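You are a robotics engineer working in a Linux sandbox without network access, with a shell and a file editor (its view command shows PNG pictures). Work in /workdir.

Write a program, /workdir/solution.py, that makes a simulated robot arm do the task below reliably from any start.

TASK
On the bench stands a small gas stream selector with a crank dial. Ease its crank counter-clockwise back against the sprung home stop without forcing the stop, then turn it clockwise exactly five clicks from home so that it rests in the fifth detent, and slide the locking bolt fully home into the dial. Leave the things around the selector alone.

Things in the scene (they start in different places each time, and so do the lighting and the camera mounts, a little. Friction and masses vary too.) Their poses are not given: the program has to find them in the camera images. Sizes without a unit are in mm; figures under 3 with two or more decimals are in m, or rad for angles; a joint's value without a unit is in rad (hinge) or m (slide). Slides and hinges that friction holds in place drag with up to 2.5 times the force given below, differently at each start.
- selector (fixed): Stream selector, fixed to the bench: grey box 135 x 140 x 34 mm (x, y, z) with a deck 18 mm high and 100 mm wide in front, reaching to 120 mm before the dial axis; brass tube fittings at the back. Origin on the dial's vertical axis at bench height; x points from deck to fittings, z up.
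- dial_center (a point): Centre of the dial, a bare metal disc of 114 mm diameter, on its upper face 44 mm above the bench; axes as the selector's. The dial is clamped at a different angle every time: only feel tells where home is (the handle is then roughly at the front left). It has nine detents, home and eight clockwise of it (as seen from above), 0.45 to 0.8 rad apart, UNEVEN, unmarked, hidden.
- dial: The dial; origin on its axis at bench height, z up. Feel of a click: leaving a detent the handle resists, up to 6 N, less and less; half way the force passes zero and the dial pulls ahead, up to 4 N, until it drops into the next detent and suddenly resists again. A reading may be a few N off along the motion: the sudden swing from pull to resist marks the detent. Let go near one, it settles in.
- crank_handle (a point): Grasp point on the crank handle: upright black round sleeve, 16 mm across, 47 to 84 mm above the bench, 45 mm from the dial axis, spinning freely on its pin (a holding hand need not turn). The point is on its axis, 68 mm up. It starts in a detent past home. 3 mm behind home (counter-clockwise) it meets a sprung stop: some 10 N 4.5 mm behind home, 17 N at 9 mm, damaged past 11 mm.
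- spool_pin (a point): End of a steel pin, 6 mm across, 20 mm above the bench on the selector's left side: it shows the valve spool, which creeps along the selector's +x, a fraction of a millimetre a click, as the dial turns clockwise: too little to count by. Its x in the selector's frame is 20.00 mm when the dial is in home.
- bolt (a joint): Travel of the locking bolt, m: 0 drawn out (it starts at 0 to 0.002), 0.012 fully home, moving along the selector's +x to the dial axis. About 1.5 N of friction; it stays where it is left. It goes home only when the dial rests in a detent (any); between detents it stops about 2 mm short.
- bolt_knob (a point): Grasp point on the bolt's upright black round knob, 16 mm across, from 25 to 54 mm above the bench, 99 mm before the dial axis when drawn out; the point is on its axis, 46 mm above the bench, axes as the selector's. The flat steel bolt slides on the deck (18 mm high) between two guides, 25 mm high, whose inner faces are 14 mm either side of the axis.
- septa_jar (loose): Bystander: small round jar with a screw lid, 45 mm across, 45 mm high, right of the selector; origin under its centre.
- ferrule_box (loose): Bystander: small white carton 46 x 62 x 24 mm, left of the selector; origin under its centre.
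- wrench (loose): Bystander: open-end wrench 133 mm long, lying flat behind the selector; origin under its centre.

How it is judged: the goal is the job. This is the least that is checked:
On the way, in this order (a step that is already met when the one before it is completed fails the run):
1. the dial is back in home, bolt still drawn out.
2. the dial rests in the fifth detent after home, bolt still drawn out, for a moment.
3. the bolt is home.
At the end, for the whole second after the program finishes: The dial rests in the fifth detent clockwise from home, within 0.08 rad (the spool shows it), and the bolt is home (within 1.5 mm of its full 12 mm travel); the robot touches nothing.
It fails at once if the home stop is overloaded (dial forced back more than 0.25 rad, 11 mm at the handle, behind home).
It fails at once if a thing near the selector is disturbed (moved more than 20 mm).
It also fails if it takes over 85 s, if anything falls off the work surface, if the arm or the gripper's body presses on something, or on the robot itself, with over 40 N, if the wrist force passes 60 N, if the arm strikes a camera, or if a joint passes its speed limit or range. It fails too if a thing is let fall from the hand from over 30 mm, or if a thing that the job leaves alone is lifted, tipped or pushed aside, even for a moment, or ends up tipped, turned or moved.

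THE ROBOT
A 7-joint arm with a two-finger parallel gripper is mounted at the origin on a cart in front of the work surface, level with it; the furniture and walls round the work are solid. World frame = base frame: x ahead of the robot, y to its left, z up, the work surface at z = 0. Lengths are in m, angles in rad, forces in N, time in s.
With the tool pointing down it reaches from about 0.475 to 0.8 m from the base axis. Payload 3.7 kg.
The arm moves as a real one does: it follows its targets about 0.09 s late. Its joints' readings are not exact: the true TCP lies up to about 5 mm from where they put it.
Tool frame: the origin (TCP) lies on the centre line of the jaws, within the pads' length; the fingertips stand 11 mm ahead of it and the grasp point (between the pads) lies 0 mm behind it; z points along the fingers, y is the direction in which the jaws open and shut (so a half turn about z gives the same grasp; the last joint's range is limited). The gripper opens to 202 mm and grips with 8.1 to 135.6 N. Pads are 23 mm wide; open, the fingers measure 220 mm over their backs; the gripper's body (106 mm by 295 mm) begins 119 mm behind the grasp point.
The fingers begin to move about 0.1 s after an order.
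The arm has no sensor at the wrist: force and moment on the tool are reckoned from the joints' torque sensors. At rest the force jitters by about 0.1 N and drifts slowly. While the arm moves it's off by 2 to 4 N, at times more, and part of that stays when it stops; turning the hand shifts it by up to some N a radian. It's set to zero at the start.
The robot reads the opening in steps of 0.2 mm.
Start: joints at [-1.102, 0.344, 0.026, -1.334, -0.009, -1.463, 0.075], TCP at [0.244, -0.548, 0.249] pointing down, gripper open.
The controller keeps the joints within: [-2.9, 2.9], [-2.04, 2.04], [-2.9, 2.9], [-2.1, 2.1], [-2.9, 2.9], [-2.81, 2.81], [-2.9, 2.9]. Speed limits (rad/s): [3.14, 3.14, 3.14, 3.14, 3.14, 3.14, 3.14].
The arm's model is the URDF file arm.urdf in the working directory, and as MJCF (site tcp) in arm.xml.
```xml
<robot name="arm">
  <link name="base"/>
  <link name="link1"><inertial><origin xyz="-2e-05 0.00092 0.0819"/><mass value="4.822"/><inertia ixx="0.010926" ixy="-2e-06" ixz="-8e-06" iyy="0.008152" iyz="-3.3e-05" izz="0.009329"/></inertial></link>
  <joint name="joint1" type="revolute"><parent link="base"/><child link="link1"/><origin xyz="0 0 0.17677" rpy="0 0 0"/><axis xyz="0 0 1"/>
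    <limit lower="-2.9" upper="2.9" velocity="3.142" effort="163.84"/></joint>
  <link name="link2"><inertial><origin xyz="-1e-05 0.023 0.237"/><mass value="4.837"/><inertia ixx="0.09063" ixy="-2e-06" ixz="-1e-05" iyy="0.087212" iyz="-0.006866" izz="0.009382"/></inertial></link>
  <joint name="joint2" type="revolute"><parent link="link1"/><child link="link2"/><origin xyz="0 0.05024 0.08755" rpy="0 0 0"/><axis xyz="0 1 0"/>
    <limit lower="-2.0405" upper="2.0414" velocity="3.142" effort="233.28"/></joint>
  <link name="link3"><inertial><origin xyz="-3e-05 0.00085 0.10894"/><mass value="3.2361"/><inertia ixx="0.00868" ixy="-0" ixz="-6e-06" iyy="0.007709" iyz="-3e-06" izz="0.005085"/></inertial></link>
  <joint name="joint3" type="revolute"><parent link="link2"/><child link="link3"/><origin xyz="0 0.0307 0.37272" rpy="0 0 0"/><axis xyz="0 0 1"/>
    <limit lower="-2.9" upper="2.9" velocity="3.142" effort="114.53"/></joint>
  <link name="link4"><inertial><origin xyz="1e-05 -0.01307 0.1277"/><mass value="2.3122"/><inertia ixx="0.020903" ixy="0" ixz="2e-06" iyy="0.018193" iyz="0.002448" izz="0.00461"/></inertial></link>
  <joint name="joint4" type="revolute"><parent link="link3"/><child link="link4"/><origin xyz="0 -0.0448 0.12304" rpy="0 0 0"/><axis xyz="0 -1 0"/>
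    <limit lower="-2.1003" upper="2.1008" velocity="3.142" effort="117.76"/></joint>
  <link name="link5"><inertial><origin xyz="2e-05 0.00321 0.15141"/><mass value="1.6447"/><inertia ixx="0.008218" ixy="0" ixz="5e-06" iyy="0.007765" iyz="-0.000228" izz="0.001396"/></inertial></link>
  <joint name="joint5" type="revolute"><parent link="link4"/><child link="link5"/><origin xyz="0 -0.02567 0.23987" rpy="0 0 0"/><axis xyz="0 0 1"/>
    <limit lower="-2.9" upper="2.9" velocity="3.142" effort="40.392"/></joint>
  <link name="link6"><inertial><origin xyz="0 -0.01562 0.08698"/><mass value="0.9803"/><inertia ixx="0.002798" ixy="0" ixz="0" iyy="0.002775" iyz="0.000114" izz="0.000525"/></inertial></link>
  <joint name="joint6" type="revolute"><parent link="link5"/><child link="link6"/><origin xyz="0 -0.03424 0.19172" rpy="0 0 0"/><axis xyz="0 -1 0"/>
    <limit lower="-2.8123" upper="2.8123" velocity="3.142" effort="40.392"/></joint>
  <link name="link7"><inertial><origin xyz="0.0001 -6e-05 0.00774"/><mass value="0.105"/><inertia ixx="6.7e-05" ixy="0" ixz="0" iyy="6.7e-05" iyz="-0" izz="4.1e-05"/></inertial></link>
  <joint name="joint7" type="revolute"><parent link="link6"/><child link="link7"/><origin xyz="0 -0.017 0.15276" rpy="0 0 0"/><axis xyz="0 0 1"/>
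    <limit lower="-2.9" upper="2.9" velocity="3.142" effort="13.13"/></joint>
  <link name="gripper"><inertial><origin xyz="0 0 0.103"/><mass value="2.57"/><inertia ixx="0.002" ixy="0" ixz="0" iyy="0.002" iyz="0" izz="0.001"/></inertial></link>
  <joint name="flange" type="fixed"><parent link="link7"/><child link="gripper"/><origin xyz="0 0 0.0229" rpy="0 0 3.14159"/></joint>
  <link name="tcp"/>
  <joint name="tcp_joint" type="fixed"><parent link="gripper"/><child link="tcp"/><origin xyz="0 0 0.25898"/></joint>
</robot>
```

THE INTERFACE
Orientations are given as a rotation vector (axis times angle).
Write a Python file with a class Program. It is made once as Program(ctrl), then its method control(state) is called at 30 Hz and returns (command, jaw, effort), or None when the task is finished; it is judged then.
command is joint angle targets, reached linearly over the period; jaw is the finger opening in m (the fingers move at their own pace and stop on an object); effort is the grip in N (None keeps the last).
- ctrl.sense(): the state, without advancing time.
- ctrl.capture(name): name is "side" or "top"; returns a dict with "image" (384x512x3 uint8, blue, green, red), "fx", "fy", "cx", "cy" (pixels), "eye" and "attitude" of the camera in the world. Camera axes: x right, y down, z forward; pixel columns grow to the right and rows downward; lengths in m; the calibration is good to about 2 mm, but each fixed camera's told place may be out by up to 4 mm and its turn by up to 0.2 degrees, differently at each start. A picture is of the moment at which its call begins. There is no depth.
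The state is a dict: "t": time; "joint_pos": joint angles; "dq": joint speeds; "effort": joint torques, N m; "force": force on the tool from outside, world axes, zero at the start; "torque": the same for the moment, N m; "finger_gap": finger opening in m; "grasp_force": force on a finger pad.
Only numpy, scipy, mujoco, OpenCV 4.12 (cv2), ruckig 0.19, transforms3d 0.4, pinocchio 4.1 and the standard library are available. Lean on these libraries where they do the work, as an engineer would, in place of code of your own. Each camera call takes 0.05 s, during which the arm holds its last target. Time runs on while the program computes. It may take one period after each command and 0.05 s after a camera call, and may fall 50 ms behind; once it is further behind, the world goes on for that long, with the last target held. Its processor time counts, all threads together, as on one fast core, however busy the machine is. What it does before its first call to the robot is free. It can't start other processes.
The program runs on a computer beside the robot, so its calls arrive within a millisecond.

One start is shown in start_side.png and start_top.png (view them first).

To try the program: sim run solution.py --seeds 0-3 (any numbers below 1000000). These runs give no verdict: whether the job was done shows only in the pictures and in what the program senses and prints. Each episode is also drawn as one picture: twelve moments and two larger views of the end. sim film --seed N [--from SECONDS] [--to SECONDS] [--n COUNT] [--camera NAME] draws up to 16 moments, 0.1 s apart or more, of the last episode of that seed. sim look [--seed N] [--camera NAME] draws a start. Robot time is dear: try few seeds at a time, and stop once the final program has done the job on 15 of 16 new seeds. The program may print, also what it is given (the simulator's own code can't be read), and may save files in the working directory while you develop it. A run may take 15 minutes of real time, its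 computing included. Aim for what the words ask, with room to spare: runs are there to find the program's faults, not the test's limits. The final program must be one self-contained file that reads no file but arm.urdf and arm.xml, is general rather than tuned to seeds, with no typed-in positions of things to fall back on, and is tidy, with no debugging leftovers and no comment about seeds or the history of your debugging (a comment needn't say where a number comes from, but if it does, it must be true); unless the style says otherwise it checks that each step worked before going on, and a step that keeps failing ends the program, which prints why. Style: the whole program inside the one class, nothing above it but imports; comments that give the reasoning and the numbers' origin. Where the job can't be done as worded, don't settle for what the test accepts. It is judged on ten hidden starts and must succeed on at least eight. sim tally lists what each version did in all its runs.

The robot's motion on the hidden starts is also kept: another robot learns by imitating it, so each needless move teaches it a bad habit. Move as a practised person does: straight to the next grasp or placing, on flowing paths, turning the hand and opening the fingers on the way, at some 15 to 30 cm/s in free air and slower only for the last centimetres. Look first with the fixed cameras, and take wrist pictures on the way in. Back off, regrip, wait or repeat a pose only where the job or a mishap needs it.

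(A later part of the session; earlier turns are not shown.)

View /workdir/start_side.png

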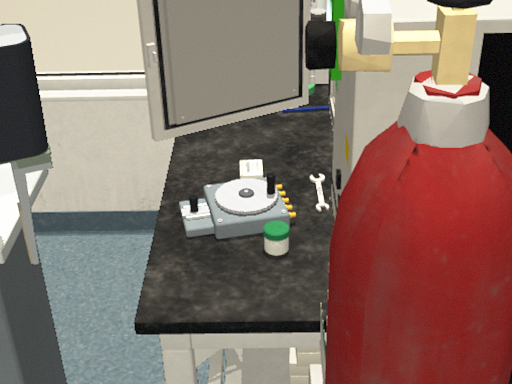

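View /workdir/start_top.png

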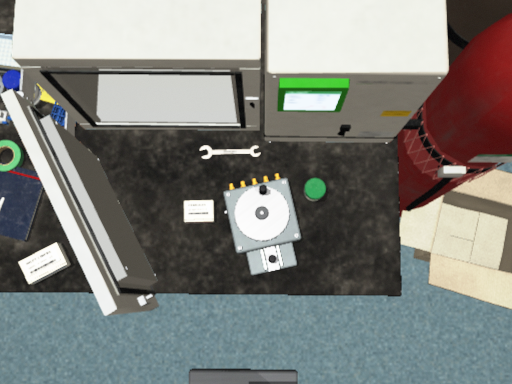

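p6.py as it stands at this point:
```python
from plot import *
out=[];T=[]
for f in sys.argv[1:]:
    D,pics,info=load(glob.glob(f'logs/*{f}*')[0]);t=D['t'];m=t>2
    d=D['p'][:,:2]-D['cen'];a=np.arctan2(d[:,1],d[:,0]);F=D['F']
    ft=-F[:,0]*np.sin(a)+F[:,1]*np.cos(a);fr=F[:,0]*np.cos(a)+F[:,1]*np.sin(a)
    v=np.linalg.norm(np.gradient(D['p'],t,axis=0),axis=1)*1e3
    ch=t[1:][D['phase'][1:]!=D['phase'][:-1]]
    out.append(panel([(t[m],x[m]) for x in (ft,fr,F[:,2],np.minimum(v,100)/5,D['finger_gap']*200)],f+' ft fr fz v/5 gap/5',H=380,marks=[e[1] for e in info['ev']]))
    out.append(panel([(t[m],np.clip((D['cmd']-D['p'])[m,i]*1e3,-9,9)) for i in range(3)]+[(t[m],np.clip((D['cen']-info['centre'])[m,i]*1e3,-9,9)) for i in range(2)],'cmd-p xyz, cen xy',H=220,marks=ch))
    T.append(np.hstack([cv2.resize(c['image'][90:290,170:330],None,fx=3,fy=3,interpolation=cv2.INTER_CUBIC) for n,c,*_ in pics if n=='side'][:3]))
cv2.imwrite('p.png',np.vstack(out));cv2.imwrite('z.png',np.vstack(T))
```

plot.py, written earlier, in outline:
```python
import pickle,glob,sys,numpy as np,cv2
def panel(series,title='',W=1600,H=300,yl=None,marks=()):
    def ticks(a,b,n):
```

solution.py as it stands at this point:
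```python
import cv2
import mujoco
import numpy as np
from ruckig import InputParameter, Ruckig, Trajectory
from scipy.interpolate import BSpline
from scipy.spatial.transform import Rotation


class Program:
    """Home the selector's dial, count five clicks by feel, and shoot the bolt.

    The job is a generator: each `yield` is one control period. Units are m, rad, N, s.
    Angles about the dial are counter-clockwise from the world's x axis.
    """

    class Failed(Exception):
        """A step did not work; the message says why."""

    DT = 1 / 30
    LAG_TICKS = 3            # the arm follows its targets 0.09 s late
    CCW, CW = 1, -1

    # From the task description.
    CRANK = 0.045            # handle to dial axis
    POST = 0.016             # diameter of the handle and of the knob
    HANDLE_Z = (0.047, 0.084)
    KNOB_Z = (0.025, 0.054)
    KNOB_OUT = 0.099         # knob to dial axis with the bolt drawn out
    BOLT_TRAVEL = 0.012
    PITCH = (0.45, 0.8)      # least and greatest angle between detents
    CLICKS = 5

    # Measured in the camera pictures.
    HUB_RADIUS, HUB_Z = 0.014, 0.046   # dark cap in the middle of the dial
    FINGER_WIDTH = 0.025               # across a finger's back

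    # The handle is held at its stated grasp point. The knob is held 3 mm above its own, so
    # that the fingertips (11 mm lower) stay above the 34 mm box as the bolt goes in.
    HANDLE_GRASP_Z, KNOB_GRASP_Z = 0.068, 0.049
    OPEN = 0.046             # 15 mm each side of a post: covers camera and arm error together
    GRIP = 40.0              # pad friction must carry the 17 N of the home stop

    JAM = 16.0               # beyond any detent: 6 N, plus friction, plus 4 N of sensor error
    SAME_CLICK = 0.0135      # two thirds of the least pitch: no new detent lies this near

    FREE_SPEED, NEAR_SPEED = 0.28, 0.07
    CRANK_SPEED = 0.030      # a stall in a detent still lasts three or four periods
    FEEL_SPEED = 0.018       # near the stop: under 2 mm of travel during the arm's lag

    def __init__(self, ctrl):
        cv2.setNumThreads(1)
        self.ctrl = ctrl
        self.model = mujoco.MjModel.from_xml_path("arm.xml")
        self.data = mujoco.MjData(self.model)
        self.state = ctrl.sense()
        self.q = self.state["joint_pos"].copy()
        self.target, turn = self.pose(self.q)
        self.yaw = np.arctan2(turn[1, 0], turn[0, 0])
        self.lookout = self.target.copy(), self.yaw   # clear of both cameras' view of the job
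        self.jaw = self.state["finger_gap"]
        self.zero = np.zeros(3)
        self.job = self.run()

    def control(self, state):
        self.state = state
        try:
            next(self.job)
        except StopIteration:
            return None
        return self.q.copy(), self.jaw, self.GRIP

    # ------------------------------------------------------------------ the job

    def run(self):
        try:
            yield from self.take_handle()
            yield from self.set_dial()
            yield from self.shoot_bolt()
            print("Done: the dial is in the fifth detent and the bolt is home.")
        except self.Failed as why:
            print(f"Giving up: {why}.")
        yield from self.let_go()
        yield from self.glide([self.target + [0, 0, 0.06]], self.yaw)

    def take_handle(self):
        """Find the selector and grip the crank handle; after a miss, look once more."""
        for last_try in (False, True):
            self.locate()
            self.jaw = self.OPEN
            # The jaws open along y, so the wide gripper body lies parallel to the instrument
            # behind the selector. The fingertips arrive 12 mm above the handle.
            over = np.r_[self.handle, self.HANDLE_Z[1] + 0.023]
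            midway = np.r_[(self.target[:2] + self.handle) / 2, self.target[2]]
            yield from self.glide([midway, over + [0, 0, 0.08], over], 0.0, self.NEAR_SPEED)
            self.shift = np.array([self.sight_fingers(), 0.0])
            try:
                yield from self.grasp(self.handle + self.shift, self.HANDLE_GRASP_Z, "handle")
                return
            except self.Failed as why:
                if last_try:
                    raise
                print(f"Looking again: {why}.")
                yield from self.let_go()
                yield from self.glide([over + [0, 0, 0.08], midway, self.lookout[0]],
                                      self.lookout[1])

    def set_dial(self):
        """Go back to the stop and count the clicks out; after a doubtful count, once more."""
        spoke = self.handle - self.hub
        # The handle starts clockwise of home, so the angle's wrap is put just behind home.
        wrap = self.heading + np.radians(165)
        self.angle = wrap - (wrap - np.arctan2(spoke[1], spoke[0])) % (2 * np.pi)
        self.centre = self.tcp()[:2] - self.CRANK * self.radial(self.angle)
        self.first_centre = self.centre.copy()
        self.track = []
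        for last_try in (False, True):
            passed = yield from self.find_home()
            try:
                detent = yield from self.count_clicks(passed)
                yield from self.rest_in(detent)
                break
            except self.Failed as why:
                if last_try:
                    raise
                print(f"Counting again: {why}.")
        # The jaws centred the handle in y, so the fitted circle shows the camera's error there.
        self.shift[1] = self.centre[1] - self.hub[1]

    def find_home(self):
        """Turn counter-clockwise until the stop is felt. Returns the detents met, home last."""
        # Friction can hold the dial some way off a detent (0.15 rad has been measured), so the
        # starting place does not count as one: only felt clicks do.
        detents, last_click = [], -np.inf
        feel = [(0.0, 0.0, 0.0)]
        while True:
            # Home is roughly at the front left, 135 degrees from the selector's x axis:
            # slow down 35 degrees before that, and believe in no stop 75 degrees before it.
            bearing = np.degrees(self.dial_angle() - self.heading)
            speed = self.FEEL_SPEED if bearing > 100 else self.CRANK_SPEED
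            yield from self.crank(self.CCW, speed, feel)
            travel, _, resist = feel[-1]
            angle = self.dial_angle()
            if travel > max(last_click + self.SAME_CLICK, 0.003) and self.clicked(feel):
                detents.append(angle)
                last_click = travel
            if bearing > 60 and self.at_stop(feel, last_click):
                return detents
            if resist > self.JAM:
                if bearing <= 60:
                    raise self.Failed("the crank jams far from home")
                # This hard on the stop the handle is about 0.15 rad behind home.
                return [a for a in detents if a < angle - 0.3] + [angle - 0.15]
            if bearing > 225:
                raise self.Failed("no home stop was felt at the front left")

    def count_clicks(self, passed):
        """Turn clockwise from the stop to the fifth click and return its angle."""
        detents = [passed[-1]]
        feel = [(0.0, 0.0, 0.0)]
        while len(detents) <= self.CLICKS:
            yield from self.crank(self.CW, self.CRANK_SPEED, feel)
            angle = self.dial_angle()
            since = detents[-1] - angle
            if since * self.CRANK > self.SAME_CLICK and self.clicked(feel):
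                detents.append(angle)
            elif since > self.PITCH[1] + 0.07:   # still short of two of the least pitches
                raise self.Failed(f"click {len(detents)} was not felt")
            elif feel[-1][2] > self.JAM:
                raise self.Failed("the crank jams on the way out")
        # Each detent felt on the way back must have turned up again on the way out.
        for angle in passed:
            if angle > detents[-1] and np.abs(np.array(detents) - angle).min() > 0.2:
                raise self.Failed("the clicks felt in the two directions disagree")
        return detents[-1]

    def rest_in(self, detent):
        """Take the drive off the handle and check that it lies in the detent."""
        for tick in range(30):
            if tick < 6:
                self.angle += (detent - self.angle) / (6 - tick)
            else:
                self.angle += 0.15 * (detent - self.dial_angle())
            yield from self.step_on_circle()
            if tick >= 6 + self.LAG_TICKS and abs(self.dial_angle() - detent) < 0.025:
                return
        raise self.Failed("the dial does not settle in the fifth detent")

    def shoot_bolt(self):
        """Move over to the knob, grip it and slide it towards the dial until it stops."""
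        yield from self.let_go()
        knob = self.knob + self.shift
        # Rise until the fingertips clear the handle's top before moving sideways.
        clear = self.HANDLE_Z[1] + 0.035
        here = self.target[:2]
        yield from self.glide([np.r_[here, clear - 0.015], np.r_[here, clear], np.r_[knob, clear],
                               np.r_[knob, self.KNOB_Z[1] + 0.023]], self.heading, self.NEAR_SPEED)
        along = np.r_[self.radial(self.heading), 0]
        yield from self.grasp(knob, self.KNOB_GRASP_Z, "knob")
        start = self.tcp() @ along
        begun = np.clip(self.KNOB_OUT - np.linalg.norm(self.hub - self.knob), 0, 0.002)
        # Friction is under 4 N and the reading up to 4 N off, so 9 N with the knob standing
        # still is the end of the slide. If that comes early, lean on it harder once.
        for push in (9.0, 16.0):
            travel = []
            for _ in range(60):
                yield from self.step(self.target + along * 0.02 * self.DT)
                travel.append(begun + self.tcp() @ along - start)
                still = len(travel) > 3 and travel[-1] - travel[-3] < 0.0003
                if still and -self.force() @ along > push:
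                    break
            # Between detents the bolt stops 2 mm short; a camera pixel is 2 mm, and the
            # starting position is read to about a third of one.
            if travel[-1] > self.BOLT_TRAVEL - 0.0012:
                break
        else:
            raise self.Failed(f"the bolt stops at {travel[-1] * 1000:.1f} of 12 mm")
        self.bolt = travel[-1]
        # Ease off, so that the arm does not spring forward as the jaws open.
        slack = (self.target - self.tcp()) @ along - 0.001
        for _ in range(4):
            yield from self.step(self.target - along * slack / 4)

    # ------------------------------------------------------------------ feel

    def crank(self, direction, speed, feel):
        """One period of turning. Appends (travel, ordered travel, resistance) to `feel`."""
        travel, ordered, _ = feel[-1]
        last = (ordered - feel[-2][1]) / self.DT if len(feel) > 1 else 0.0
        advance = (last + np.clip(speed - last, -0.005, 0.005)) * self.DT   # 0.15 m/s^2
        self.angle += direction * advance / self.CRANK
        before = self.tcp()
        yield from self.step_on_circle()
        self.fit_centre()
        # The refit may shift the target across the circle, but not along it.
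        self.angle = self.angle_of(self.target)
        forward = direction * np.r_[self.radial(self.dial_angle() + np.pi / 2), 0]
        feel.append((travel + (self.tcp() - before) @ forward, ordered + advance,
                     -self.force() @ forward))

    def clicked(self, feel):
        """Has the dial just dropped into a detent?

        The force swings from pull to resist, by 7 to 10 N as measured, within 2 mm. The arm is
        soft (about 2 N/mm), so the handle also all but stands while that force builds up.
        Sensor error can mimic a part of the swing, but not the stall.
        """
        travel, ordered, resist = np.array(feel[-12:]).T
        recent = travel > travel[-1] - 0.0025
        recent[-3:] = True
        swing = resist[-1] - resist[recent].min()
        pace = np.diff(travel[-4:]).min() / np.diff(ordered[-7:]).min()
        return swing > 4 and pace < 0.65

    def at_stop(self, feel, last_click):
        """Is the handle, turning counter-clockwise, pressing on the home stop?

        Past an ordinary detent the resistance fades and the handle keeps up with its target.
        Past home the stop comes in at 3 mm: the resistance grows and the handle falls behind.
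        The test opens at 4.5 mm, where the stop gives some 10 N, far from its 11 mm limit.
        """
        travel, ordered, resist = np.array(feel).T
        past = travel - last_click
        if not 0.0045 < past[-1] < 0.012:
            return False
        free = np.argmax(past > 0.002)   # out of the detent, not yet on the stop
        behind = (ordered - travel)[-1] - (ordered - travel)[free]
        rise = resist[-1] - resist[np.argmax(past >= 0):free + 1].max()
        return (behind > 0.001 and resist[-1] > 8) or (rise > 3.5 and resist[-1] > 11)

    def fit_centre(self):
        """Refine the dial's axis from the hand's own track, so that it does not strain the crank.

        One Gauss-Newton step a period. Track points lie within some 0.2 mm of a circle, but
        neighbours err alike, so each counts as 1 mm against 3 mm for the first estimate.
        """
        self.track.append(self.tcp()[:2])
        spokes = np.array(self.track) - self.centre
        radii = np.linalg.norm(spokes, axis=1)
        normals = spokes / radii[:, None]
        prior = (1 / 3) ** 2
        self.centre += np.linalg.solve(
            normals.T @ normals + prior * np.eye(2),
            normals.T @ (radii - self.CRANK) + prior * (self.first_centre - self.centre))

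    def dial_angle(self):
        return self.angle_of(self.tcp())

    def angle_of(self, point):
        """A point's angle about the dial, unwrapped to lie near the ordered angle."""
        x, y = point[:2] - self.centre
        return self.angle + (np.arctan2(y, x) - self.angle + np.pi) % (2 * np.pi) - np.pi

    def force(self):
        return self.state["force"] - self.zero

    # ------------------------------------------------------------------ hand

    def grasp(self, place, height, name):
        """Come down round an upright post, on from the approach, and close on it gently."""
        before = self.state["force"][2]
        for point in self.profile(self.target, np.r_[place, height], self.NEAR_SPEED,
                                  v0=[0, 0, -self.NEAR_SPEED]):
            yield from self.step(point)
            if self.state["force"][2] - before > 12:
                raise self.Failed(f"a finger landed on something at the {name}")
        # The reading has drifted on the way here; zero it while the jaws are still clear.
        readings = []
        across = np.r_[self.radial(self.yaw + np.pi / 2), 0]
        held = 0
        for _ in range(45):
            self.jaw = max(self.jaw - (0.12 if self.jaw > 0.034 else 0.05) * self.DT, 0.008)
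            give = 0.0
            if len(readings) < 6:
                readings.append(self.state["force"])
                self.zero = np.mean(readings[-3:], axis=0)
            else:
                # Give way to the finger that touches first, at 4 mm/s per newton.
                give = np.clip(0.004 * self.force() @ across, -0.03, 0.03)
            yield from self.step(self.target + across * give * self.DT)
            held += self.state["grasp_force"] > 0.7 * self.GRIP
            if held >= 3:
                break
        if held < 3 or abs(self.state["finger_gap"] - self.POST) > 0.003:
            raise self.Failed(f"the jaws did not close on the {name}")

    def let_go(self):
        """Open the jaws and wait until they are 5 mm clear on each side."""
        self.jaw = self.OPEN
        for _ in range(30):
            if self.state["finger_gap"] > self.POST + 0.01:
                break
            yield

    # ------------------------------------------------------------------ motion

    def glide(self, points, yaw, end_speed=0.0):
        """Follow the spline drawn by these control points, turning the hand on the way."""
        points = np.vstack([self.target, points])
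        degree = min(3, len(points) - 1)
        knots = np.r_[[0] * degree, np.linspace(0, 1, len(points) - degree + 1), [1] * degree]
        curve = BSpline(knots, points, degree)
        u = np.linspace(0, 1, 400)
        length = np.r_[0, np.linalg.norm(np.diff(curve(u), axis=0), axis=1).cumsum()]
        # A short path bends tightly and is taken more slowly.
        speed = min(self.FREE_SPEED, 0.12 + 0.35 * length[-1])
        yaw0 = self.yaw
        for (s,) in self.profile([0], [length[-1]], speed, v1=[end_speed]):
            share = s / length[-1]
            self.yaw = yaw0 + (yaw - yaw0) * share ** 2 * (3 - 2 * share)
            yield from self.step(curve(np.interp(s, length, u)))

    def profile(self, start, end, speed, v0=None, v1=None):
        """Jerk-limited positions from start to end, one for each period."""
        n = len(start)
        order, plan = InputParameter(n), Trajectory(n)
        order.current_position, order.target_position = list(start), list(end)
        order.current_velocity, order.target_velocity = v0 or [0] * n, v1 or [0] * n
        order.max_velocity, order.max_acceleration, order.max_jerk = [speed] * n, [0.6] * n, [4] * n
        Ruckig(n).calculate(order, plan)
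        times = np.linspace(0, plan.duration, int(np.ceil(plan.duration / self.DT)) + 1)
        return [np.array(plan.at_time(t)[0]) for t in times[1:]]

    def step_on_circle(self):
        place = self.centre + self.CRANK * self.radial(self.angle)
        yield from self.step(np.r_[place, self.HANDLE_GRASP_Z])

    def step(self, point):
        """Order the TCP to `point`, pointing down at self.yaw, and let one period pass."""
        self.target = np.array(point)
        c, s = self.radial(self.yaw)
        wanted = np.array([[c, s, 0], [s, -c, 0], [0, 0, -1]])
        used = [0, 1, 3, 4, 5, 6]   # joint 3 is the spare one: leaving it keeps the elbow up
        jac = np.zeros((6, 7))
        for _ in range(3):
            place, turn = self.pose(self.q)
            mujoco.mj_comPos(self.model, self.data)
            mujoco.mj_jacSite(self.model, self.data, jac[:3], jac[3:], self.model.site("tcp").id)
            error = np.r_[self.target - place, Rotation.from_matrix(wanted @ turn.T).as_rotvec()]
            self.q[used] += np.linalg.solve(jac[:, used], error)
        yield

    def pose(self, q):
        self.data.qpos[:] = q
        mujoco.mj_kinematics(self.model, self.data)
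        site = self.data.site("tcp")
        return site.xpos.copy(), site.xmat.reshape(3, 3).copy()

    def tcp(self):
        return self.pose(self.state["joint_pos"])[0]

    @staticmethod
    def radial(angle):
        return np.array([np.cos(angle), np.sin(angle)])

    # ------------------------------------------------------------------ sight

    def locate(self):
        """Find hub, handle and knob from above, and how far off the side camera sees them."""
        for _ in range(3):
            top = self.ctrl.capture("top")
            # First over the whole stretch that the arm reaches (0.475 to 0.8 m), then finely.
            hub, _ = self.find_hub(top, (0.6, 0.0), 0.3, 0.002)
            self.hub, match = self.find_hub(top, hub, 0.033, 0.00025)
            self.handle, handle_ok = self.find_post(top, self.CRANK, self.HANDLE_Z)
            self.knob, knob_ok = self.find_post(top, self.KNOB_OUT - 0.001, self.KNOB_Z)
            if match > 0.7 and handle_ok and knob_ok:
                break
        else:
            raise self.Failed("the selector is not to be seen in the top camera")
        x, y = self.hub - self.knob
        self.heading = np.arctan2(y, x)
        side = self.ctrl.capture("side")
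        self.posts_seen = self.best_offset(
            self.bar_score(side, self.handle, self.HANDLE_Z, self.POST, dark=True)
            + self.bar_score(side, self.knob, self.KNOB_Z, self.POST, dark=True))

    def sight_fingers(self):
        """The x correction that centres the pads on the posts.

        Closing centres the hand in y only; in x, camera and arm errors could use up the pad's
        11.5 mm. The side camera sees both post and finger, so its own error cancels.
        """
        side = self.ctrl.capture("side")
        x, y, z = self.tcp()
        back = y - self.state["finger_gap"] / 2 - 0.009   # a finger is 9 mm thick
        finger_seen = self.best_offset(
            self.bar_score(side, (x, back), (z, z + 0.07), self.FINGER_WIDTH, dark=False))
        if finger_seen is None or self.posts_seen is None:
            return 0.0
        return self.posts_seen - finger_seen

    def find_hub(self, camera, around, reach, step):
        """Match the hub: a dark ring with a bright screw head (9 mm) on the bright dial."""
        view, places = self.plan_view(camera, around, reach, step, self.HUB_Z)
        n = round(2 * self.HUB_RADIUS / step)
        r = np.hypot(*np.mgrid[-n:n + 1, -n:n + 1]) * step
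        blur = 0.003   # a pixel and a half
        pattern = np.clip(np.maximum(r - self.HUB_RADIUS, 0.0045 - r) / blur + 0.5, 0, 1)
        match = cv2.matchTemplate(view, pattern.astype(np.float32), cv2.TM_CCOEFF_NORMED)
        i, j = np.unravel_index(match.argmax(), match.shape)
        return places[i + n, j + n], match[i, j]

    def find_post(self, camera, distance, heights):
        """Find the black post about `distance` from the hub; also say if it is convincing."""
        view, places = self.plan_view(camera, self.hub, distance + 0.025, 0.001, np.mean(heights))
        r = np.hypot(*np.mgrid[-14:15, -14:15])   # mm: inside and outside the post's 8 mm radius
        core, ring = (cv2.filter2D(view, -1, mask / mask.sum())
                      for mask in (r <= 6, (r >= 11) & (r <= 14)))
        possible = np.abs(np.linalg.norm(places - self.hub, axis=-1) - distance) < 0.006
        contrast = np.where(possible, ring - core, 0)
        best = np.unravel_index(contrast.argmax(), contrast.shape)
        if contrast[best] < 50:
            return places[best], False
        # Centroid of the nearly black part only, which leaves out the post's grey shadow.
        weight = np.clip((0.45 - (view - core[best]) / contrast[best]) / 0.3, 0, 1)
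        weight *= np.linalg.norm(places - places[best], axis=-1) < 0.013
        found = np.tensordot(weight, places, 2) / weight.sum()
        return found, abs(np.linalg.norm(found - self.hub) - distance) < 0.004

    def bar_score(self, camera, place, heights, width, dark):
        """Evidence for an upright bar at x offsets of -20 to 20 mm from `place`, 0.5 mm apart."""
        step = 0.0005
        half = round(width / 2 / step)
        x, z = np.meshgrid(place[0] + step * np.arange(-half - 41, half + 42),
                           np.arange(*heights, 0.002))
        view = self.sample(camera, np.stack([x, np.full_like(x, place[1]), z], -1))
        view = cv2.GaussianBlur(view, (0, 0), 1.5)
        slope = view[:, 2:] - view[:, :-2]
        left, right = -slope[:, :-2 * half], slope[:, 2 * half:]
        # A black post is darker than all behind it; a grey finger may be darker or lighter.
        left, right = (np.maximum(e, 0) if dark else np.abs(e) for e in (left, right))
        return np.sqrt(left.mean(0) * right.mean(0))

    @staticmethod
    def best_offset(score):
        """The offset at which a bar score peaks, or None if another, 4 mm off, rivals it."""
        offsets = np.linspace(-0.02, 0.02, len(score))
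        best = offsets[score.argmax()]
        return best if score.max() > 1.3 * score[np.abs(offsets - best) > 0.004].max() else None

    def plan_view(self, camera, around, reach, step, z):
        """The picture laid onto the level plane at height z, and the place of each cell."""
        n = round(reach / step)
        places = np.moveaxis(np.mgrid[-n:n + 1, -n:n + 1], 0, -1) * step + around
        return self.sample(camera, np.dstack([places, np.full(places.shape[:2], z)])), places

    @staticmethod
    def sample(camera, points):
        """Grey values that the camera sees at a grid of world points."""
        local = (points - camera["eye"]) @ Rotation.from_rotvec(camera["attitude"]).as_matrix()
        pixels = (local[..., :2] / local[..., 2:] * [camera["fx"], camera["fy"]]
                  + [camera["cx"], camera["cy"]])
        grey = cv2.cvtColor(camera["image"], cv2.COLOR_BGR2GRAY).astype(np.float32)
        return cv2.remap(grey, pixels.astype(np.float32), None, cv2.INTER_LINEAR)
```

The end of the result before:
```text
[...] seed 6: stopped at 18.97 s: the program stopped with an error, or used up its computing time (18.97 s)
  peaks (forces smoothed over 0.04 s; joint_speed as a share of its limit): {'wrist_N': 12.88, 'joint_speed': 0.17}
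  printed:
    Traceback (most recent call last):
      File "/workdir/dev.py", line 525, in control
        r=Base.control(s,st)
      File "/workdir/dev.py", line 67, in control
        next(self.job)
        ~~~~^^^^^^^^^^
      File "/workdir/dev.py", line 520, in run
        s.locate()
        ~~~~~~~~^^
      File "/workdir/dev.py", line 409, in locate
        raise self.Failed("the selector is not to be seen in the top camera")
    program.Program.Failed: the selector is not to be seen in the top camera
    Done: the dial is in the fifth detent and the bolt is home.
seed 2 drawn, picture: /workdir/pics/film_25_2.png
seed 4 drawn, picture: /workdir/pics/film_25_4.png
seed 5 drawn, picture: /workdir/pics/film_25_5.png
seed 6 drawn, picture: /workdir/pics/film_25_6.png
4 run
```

```bash
cd /workdir; python3 p6.py 1548 1551; python3 - <<'E'
from plot import *
import solution
P=solution.Program.__new__(solution.Program);T=[]
for f in sorted(glob.glob('logs/*')):
    D,pics,info=load(f);tops=[c for n,c,*_ in pics if n=='top']
    P.hub=info['hub'];k,ok=P.find_post(tops[-1],.088,P.KNOB_Z);print(99-1e3*np.linalg.norm(k-P.hub),ok)
    T.append(np.hstack([cv2.resize(c['image'][170:290,220:340],None,fx=5,fy=5,interpolation=cv2.INTER_CUBIC) for c in (tops[0],tops[-1])]))
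cv2.imwrite('z.png',np.vstack(T))
E
```

View /workdir/p.png

View /workdir/z.png

```text
12.290228663642011 True
11.729812733569375 True
```

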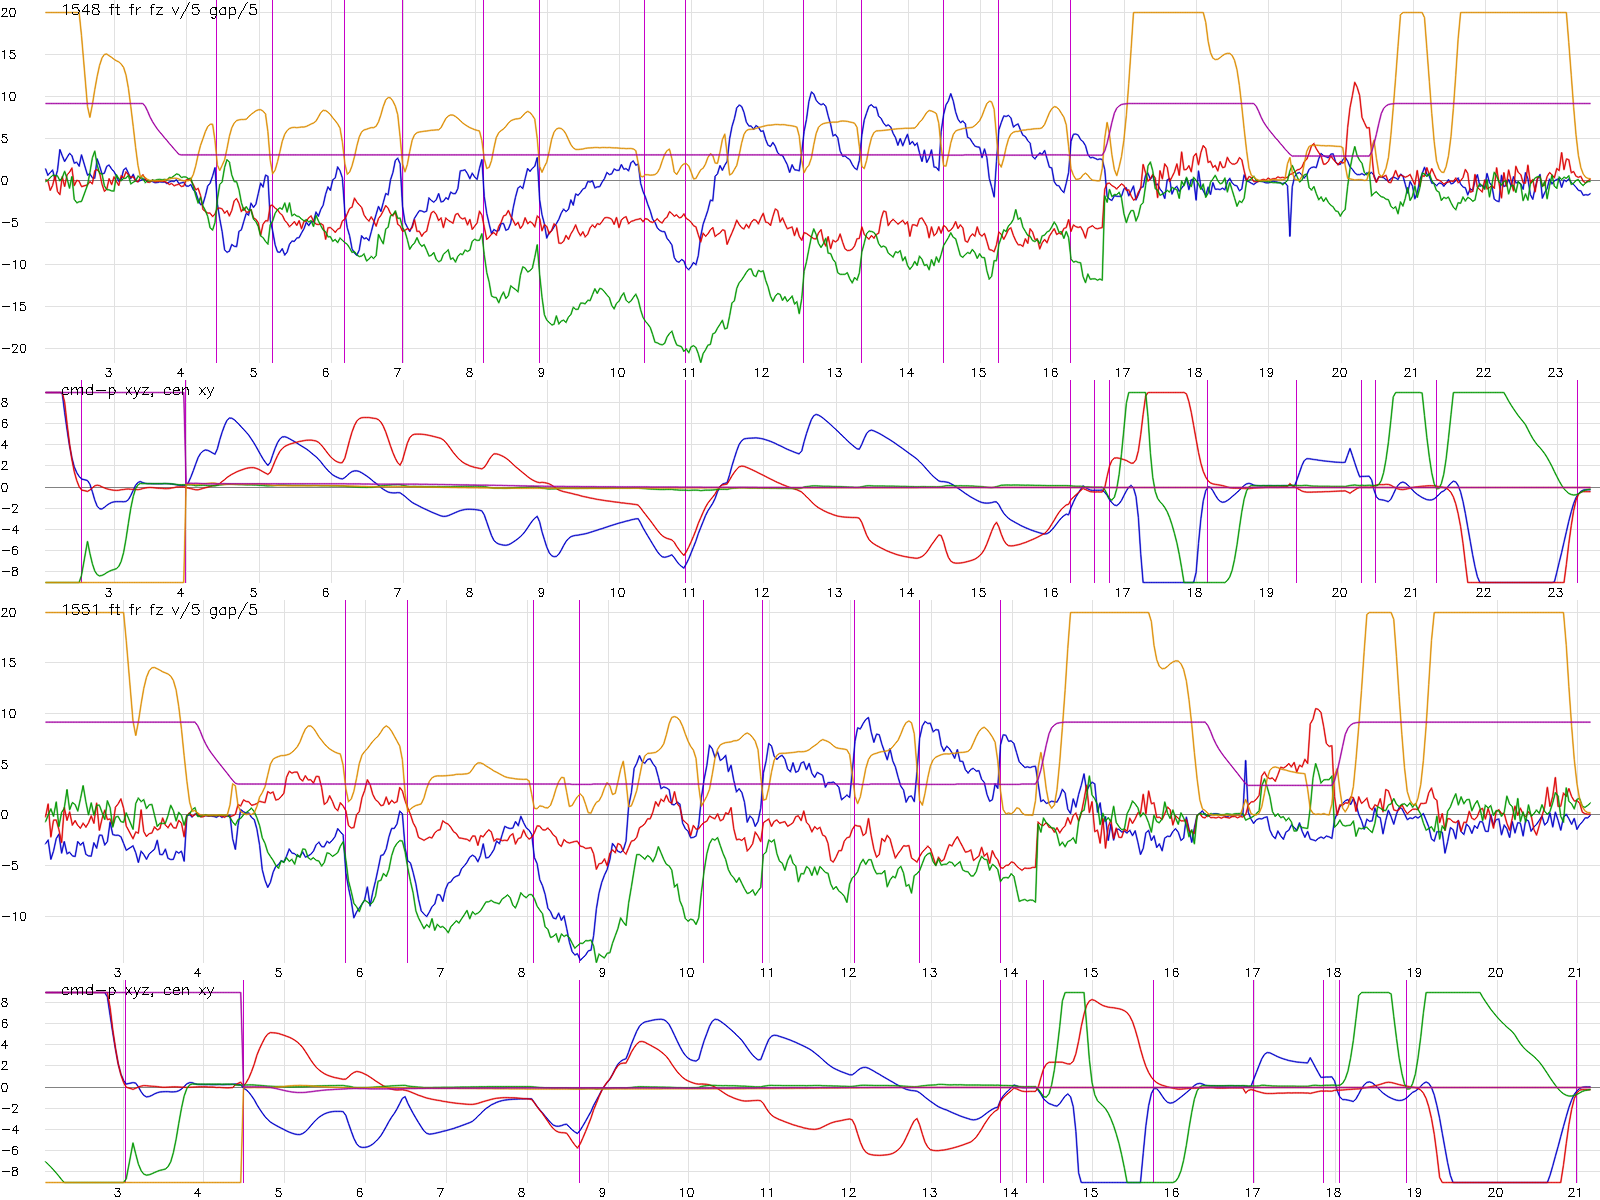

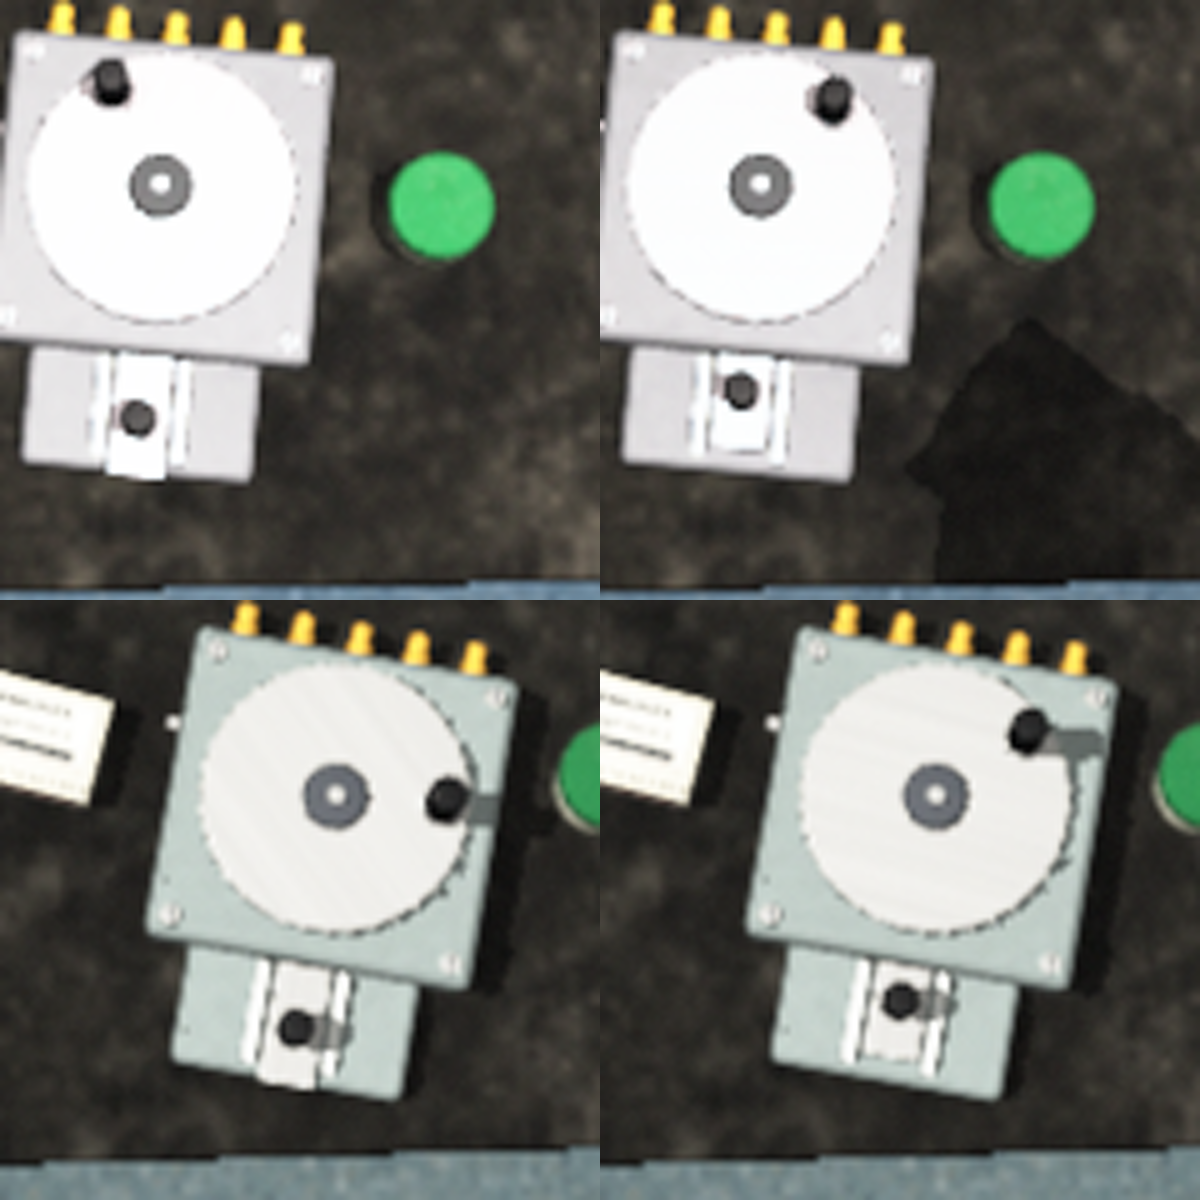

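```bash
cd /workdir; python3 - <<'E'
s=open('solution.py').read()
def between(a,b,new):
    global s
    i=s.index(a);j=s.index(b,i);s=s[:i]+new+s[j:]
def rep(a,b):
    global s
    assert s.count(a)==1,a;s=s.replace(a,b)
between('    def run(self)','    def find_home','''    def run(self):
        try:
            for tries_left in (2, 1, 0):   # a try takes some 20 s at most, of the 85 allowed
                try:
                    yield from self.take_handle()
                    yield from self.set_dial()
                    break
                except self.Failed as why:
                    if not tries_left:
                        raise
                    print(f"Starting again: {why}.")
                    yield from self.stand_back()
            yield from self.shoot_bolt()
            print("Done: the dial is in the fifth detent and the bolt is home.")
        except self.Failed as why:
            print(f"Giving up: {why}.")
        yield from self.let_go()
        yield from self.glide([self.target + [0, 0, 0.06]], self.yaw)

    def stand_back(self):
        """Let go and get out of the cameras' view of the selector."""
        yield from self.let_go()
        place, yaw = self.lookout
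        if np.linalg.norm(self.target - place) > 0.01:
            above = np.r_[self.target[:2], place[2]]
            yield from self.glide([(self.target + above) / 2, above, place], yaw)

    def take_handle(self):
        """Find the selector and grip the crank handle."""
        self.locate()
        self.jaw = self.OPEN
        # The jaws open along y, so the wide gripper body lies parallel to the instrument
        # behind the selector. The fingertips arrive 12 mm above the handle.
        over = np.r_[self.handle, self.HANDLE_Z[1] + 0.023]
        midway = np.r_[(self.target[:2] + self.handle) / 2, self.target[2]]
        yield from self.glide([midway, over + [0, 0, 0.08], over], 0.0, self.NEAR_SPEED)
        self.shift = np.array([self.sight_fingers(), 0.0])   # from camera's places to the arm's
        yield from self.grasp(self.handle + self.shift, self.HANDLE_GRASP_Z, "handle")

    def set_dial(self):
        """With the handle in hand: back to the stop, five clicks out, and rest there."""
        # The handle's range does not take in the bolt's side, so the angle wraps there.
        x, y = self.handle - self.hub
        self.angle = self.heading + self.wrap(np.arctan2(y, x) - self.heading)
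        self.centre = self.tcp()[:2] - self.CRANK * self.radial(self.angle)
        self.first_centre = self.centre.copy()
        self.track = []
        self.give = np.zeros(2)
        passed = yield from self.find_home()
        detent = yield from self.count_clicks(passed)
        yield from self.rest_in(detent)
        # The jaws centred the handle in y, so the fitted circle shows the camera's error there.
        self.shift[1] = self.centre[1] - self.hub[1]

''')
rep('''        # Friction can hold the dial some way off a detent (0.15 rad has been measured), so the
        # starting place does not count as one: only felt clicks do.''','''        # Friction can hold the dial anywhere around the crest between two detents, so the
        # starting place does not count as one: only felt clicks do.''')
between('    def step_on_circle','    def step(self','''    def step_on_circle(self):
        """One period at self.angle on the crank's circle, giving way outwards and upwards.

        The two gains suit the arm's measured stiffness (some 2 N/mm level, 50 N/mm upright):
        a strain fades in a second or so, slowly enough for the arm's lag.
        """
        outwards = self.radial(self.angle)
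        strain = np.array([self.force()[:2] @ outwards, self.force()[2]])
        self.give = np.clip(self.give + strain * [3e-4, 3e-5] * self.DT, -0.003, 0.003)
        place = self.centre + (self.CRANK + self.give[0]) * outwards
        yield from self.step(np.r_[place, self.HANDLE_GRASP_Z + self.give[1]])
        if not self.holding():
            raise self.Failed("the handle slipped out of the jaws")

''')
rep('''        if held < 3 or abs(self.state["finger_gap"] - self.POST) > 0.003:
            raise self.Failed(f"the jaws did not close on the {name}")
''','''        if held < 3 or not self.holding():
            raise self.Failed(f"the jaws did not close on the {name}")

    def holding(self):
        return abs(self.state["finger_gap"] - self.POST) < 0.003
''')
rep('''        return self.angle + (np.arctan2(y, x) - self.angle + np.pi) % (2 * np.pi) - np.pi
''','''        return self.angle + self.wrap(np.arctan2(y, x) - self.angle)
''')
rep('''        return np.array([np.cos(angle), np.sin(angle)])
''','''        return np.array([np.cos(angle), np.sin(angle)])

    @staticmethod
    def wrap(angle):
        return (angle + np.pi) % (2 * np.pi) - np.pi
''')
between('        for _ in range(3):\n            top =','        x, y = self.hub - self.knob','''        top = self.ctrl.capture("top")
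        # First over the whole stretch that the arm reaches (0.475 to 0.8 m), then finely.
        hub, _ = self.find_hub(top, (0.6, 0.0), 0.3, 0.002)
        self.hub, match = self.find_hub(top, hub, 0.033, 0.00025)
        if match < 0.7:
            raise self.Failed("the dial is not to be seen in the top camera")
        self.handle = self.find_post(top, self.CRANK, self.HANDLE_Z, "handle")
        self.knob = self.find_post(top, self.KNOB_OUT - 0.001, self.KNOB_Z, "knob")
''')
between('    def find_post','    def bar_score','''    def find_post(self, camera, distance, heights, name):
        """Find the black post that stands about `distance` from the hub."""
        view, places = self.plan_view(camera, self.hub, distance + 0.025, 0.001, np.mean(heights))
        # Closing with a disc wider than the post paints it out, but not the dark bench, so
        # only dark spots with bright metal all round them stand out.
        disc = cv2.getStructuringElement(cv2.MORPH_ELLIPSE, (29, 29))
        around = cv2.morphologyEx(view, cv2.MORPH_CLOSE, disc)
        contrast = cv2.GaussianBlur(around - view, (0, 0), 3)
        contrast[np.abs(np.linalg.norm(places - self.hub, axis=-1) - distance) > 0.006] = 0
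        best = np.unravel_index(contrast.argmax(), contrast.shape)
        if contrast[best] < 50:
            raise self.Failed(f"the {name} is not to be seen in the top camera")
        # Centroid of the nearly black part only, which leaves out the post's grey shadow.
        darkness = (around[best] - view) / contrast[best]
        weight = np.clip((darkness - 0.6) / 0.3, 0, 1)
        weight *= np.linalg.norm(places - places[best], axis=-1) < 0.013
        return np.tensordot(weight, places, 2) / weight.sum()

''')
open('solution.py','w').write(s)
w=open('wrap.txt').read()
w=w.replace("        s.locate()\n","        top=s.ctrl.capture('top');s.handle=s.find_post(top,.045,s.HANDLE_Z,'h');s.knob=s.find_post(top,.089,s.KNOB_Z,'k')\n").replace("        s.hub,s.heading=hub,heading\n","        s.handle,s.knob=han,knob\n")
open('wrap.txt','w').write(w)
E
python3 - <<'E'
import solution,base,glob,pickle,numpy as np,cv2,time
B=base.Program.__new__(base.Program)
for f in sorted(glob.glob('data/*.pk'),key=lambda f:int(f.split('/')[1].split('_')[0])):
    d,st=pickle.load(open(f,'rb'))
    class C:
        def sense(s): return st
        def capture(s,n): return d[n]
    P=solution.Program(C());t=time.process_time();P.locate();t=time.process_time()-t;h,a,b,_=B.locate(d['top']);o=[]
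    for dist,H,pt in((.045,P.HANDLE_Z,P.handle),(.098,P.KNOB_Z,P.knob)):
        v,pl=P.plan_view(d['top'],P.hub,dist+.025,.001,np.mean(H));c=cv2.GaussianBlur(cv2.morphologyEx(v,cv2.MORPH_CLOSE,cv2.getStructuringElement(2,(29,29)))-v,(0,0),3)
        c[abs(np.linalg.norm(pl-P.hub,axis=-1)-dist)>.006]=0;o+=[c.max(),c[np.linalg.norm(pl-pt,axis=-1)>.014].max(),np.linalg.norm(pt-P.hub)*1e3]
    print(np.round(o,1),((P.handle-a)*1e3).round(1),((P.knob-b)*1e3).round(1),round(t,3))
from scipy.interpolate import BSpline
pts=np.array([[0,.068],[0,.104],[0,.119],[1,.119],[1,.077]]);c=BSpline(np.r_[0,0,0,0,.5,1,1,1,1],pts,3);print(c(np.linspace(0,1,21)).round(3).tolist())
E
```

```text
[189.   20.   45.5 191.9  72.3  98. ] [-0.  0.] [0. 0.] 0.021
[179.1  26.9  45.5 186.5 125.4  98.5] [-0.1  0.2] [-0.  0.] 0.018
[182.3  14.4  45.4 166.3 147.9  90. ] [-0.1  0. ] [131.6  87.2] 0.017
[186.1  23.   45.8 187.7  90.3  98.7] [-0.1  0.1] [-0.1 -0.5] 0.017
[194.9  17.1  44.6 160.   55.   98.3] [-0.7 -0.1] [0. 0.] 0.017
[199.4  16.9  44.8 178.8 111.1  98. ] [-0.  0.] [-0.  0.] 0.017
[152.5  33.3  45.4 150.6 119.   98.6] [-0.  0.] [-0. -0.] 0.018
[192.7  19.   44.8 166.4 112.9  96.9] [-0. -0.] [-0. -0.] 0.019
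[198.9  15.6  44.8 161.4  95.3  97.6] [-0.1 -0.1] [-0. -0.] 0.018
[211.6  64.6  44.6 185.5  97.8  97.9] [-0.2  0. ] [-0. -0.] 0.018
[161.5  24.3  45.4 173.2  40.6  96.9] [-0.4  0.2] [0. 0.] 0.019
[201.7  79.4  45.3 198.2  77.3  97.6] [-0. -0.] [-0. -0.] 0.019
[202.7   9.7  45.  171.6  65.6  98.5] [-0.1  0. ] [0. 0.] 0.019
[171.4   8.6  45.3 149.5  54.5  97.7] [-0.2 -0. ] [-0.  0.] 0.019
[177.3  25.6  46.1 180.3 109.9  97.3] [-0.4 -0. ] [0.1 0.1] 0.018
[146.5  14.3  44.8 129.2  49.8  97.2] [-0.5 -0.1] [0. 0.] 0.018
[[0.0, 0.068], [0.0, 0.078], [0.002, 0.086], [0.007, 0.093], [0.016, 0.099], [0.031, 0.104], [0.054, 0.107], [0.086, 0.11], [0.128, 0.112], [0.182, 0.114], [0.25, 0.115], [0.332, 0.116], [0.424, 0.117], [0.522, 0.117], [0.622, 0.116], [0.719, 0.113], [0.808, 0.11], [0.885, 0.104], [0.946, 0.097], [0.986, 0.088], [1.0, 0.077]]
```

```bash
cd /workdir; python3 - <<'E'
s=open('solution.py').read()
def between(a,b,new):
    global s
    i=s.index(a);j=s.index(b,i);s=s[:i]+new+s[j:]
between('    def find_post','    def bar_score','''    def find_post(self, camera, distance, heights, name):
        """Find the black post that stands about `distance` from the hub."""
        view, places = self.plan_view(camera, self.hub, distance + 0.025, 0.001, np.mean(heights))
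        # Unlike the dark bench, a post has bright metal all round it. Of eight spots 13 mm out
        # (its radius is 8), the two darkest are excused, since they may lie in its shadow.
        core = cv2.GaussianBlur(view, (0, 0), 2)
        spots = np.rint(13 * self.radial(np.arange(8) * np.pi / 4).T).astype(int)
        contrast = np.sort([np.roll(core, spot, (0, 1)) for spot in spots], axis=0)[2] - core
        contrast[np.abs(np.linalg.norm(places - self.hub, axis=-1) - distance) > 0.006] = 0
        best = np.unravel_index(contrast.argmax(), contrast.shape)
        if contrast[best] < 50:
            raise self.Failed(f"the {name} is not to be seen in the top camera")
        # Centroid of the nearly black part only, which leaves out the grey shadow.
        weight = np.clip((0.45 - (view - core[best]) / contrast[best]) / 0.3, 0, 1)
        weight *= np.linalg.norm(places - places[best], axis=-1) < 0.013
        return np.tensordot(weight, places, 2) / weight.sum()

''')
open('solution.py','w').write(s)
E
python3 - <<'E'
import solution,base,glob,pickle,numpy as np,cv2,time
B=base.Program.__new__(base.Program)
for f in sorted(glob.glob('data/*.pk'),key=lambda f:int(f.split('/')[1].split('_')[0])):
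    d,st=pickle.load(open(f,'rb'))
    class C:
        def sense(s): return st
        def capture(s,n): return d[n]
    P=solution.Program(C());t=time.process_time();P.locate();t=time.process_time()-t;h,a,b,_=B.locate(d['top']);o=[]
    for dist,H,pt in((.045,P.HANDLE_Z,P.handle),(.098,P.KNOB_Z,P.knob)):
        v,pl=P.plan_view(d['top'],P.hub,dist+.025,.001,np.mean(H));core=cv2.GaussianBlur(v,(0,0),2)
        spots = np.rint(13 * P.radial(np.arange(8) * np.pi / 4).T).astype(int)
        c = np.sort([np.roll(core, spot, (0, 1)) for spot in spots], axis=0)[2] - core
        c[abs(np.linalg.norm(pl-P.hub,axis=-1)-dist)>.006]=0;o+=[c.max(),c[np.linalg.norm(pl-pt,axis=-1)>.014].max(),np.linalg.norm(pt-P.hub)*1e3]
    print(np.round(o,1),((P.handle-a)*1e3).round(1),((P.knob-b)*1e3).round(1),round(t,3))
E
mv logs/* old/; cat solution.py wrap.txt > dev.py; sim run dev.py --seeds 6-9
```

```text
[181.3   0.2  45.2 184.1  77.8  98. ] [-0.1  0.3] [0. 0.] 0.02
[149.4   0.8  45.3 171.5  37.4  98.5] [ 0. -0.] [ 0.  -0.1] 0.017
[173.4   0.3  45.4 139.9  23.3  98. ] [-0.3  0.1] [ 0. -0.] 0.018
[158.4   1.   44.9 156.3  67.6  98.7] [-0.6  1. ] [0.1 0.3] 0.018
[196.    0.   44.3 152.4  36.5  98.3] [-1.1 -0.1] [0. 0.] 0.017
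[195.    6.5  44.8 175.8  55.4  98. ] [-0.3  0.2] [ 0. -0.] 0.017
[136.    0.2  45.4 146.7  24.6  98.6] [-0.1  0. ] [0. 0.] 0.017
[177.5   1.8  44.8 155.5  37.2  96.9] [-0.5  0.1] [-0. -0.] 0.017
[196.5   0.   44.  156.6  44.4  97.6] [-1.  -0.5] [-0. -0.] 0.017
[184.1  35.2  43.9 172.7  51.1  97.8] [-1.5  0.2] [0. 0.] 0.017
[132.9   0.6  44.6 155.2  43.4  96.9] [-1.3 -0.1] [-0.  -0.1] 0.016
[143.6  38.1  45.3 175.9  76.2  97.6] [0. 0.] [0. 0.] 0.016
[203.9   0.   44.6 170.2  46.8  98.5] [-0.5  0.1] [-0. -0.] 0.015
[172.1   0.2  44.8 140.7  21.5  97.7] [-0.7 -0.1] [ 0. -0.] 0.016
[154.6   1.   45.8 162.6  51.   97.4] [-0.7 -0.3] [-0. -0.] 0.015
[142.5   2.   44.  122.6  25.7  97.2] [-1.4 -0.2] [-0. -0.] 0.016
seed 6: ran (20.25 s)
  peaks (forces smoothed over 0.04 s; joint_speed as a share of its limit): {'wrist_N': 12.95, 'joint_speed': 0.17}
  printed:
    Done: the dial is in the fifth detent and the bolt is home.
    CHECK handle -0.445 bolt 11.4 start 2.05 centre0 err [0.5 0.1]
    logs/1799214028_1699.pk shift [-5.          0.51647905] bolt 0.011623122099433392 [('c', 2.65), ('s', 2.76), ('c', 2.02), ('c', 1.52), ('c', 0.77), ('c', 0.23), ('c', -0.45)]
seed 7: ran (24.85 s)
  peaks (forces smoothed over 0.04 s; joint_speed as a share of its limit): {'wrist_N': 12.71, 'joint_speed': 0.18}
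  printed:
    Done: the dial is in the fifth detent and the bolt is home.
    CHECK handle -0.917 bolt 11.8 start -1.72 centre0 err [1.1 0.1]
    logs/1799214029_1704.pk shift [-5.5        -1.84667128] bolt 0.012121240148934509 [('c', -1.41), ('c', -0.9), ('c', -0.21), ('c', 0.33), ('c', 1.07), ('c', 1.58), ('c', 2.2), ('s', 2.3), ('c', 1.56), ('c', 1.05), ('c', 0.3), ('c', -0.23), ('c', -0.91)]
seed 8: ran (21.65 s)
  peaks (forces smoothed over 0.04 s; joint_speed as a share of its limit): {'wrist_N': 12.55, 'joint_speed': 0.18}
  printed:
    Done: the dial is in the fifth detent and the bolt is home.
    CHECK handle -0.758 bolt 12.2 start 1.0 centre0 err [ 0.4 -0.2]
    logs/1799214028_1703.pk shift [-4.         -0.76796556] bolt 0.01220547499690261 [('c', 1.25), ('c', 1.74), ('c', 2.35), ('s', 2.45), ('c', 1.72), ('c', 1.21), ('c', 0.45), ('c', -0.08), ('c', -0.76)]
seed 9: ran (21.38 s)
  peaks (forces smoothed over 0.04 s; joint_speed as a share of its limit): {'wrist_N': 12.26, 'joint_speed': 0.17}
  printed:
    Done: the dial is in the fifth detent and the bolt is home.
    CHECK handle -0.836 bolt 11.5 start 0.74 centre0 err [ 1.3 -1.1]
    logs/1799214027_1706.pk shift [-8.         -2.07631346] bolt 0.011803915546203747 [('c', 1.16), ('c', 1.65), ('c', 2.27), ('s', 2.37), ('c', 1.64), ('c', 1.13), ('c', 0.38), ('c', -0.16), ('c', -0.83)]
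seed 6 drawn, picture: /workdir/pics/film_29_6.png
seed 7 drawn, picture: /workdir/pics/film_29_7.png
seed 8 drawn, picture: /workdir/pics/film_29_8.png
seed 9 drawn, picture: /workdir/pics/film_29_9.png
4 run
```

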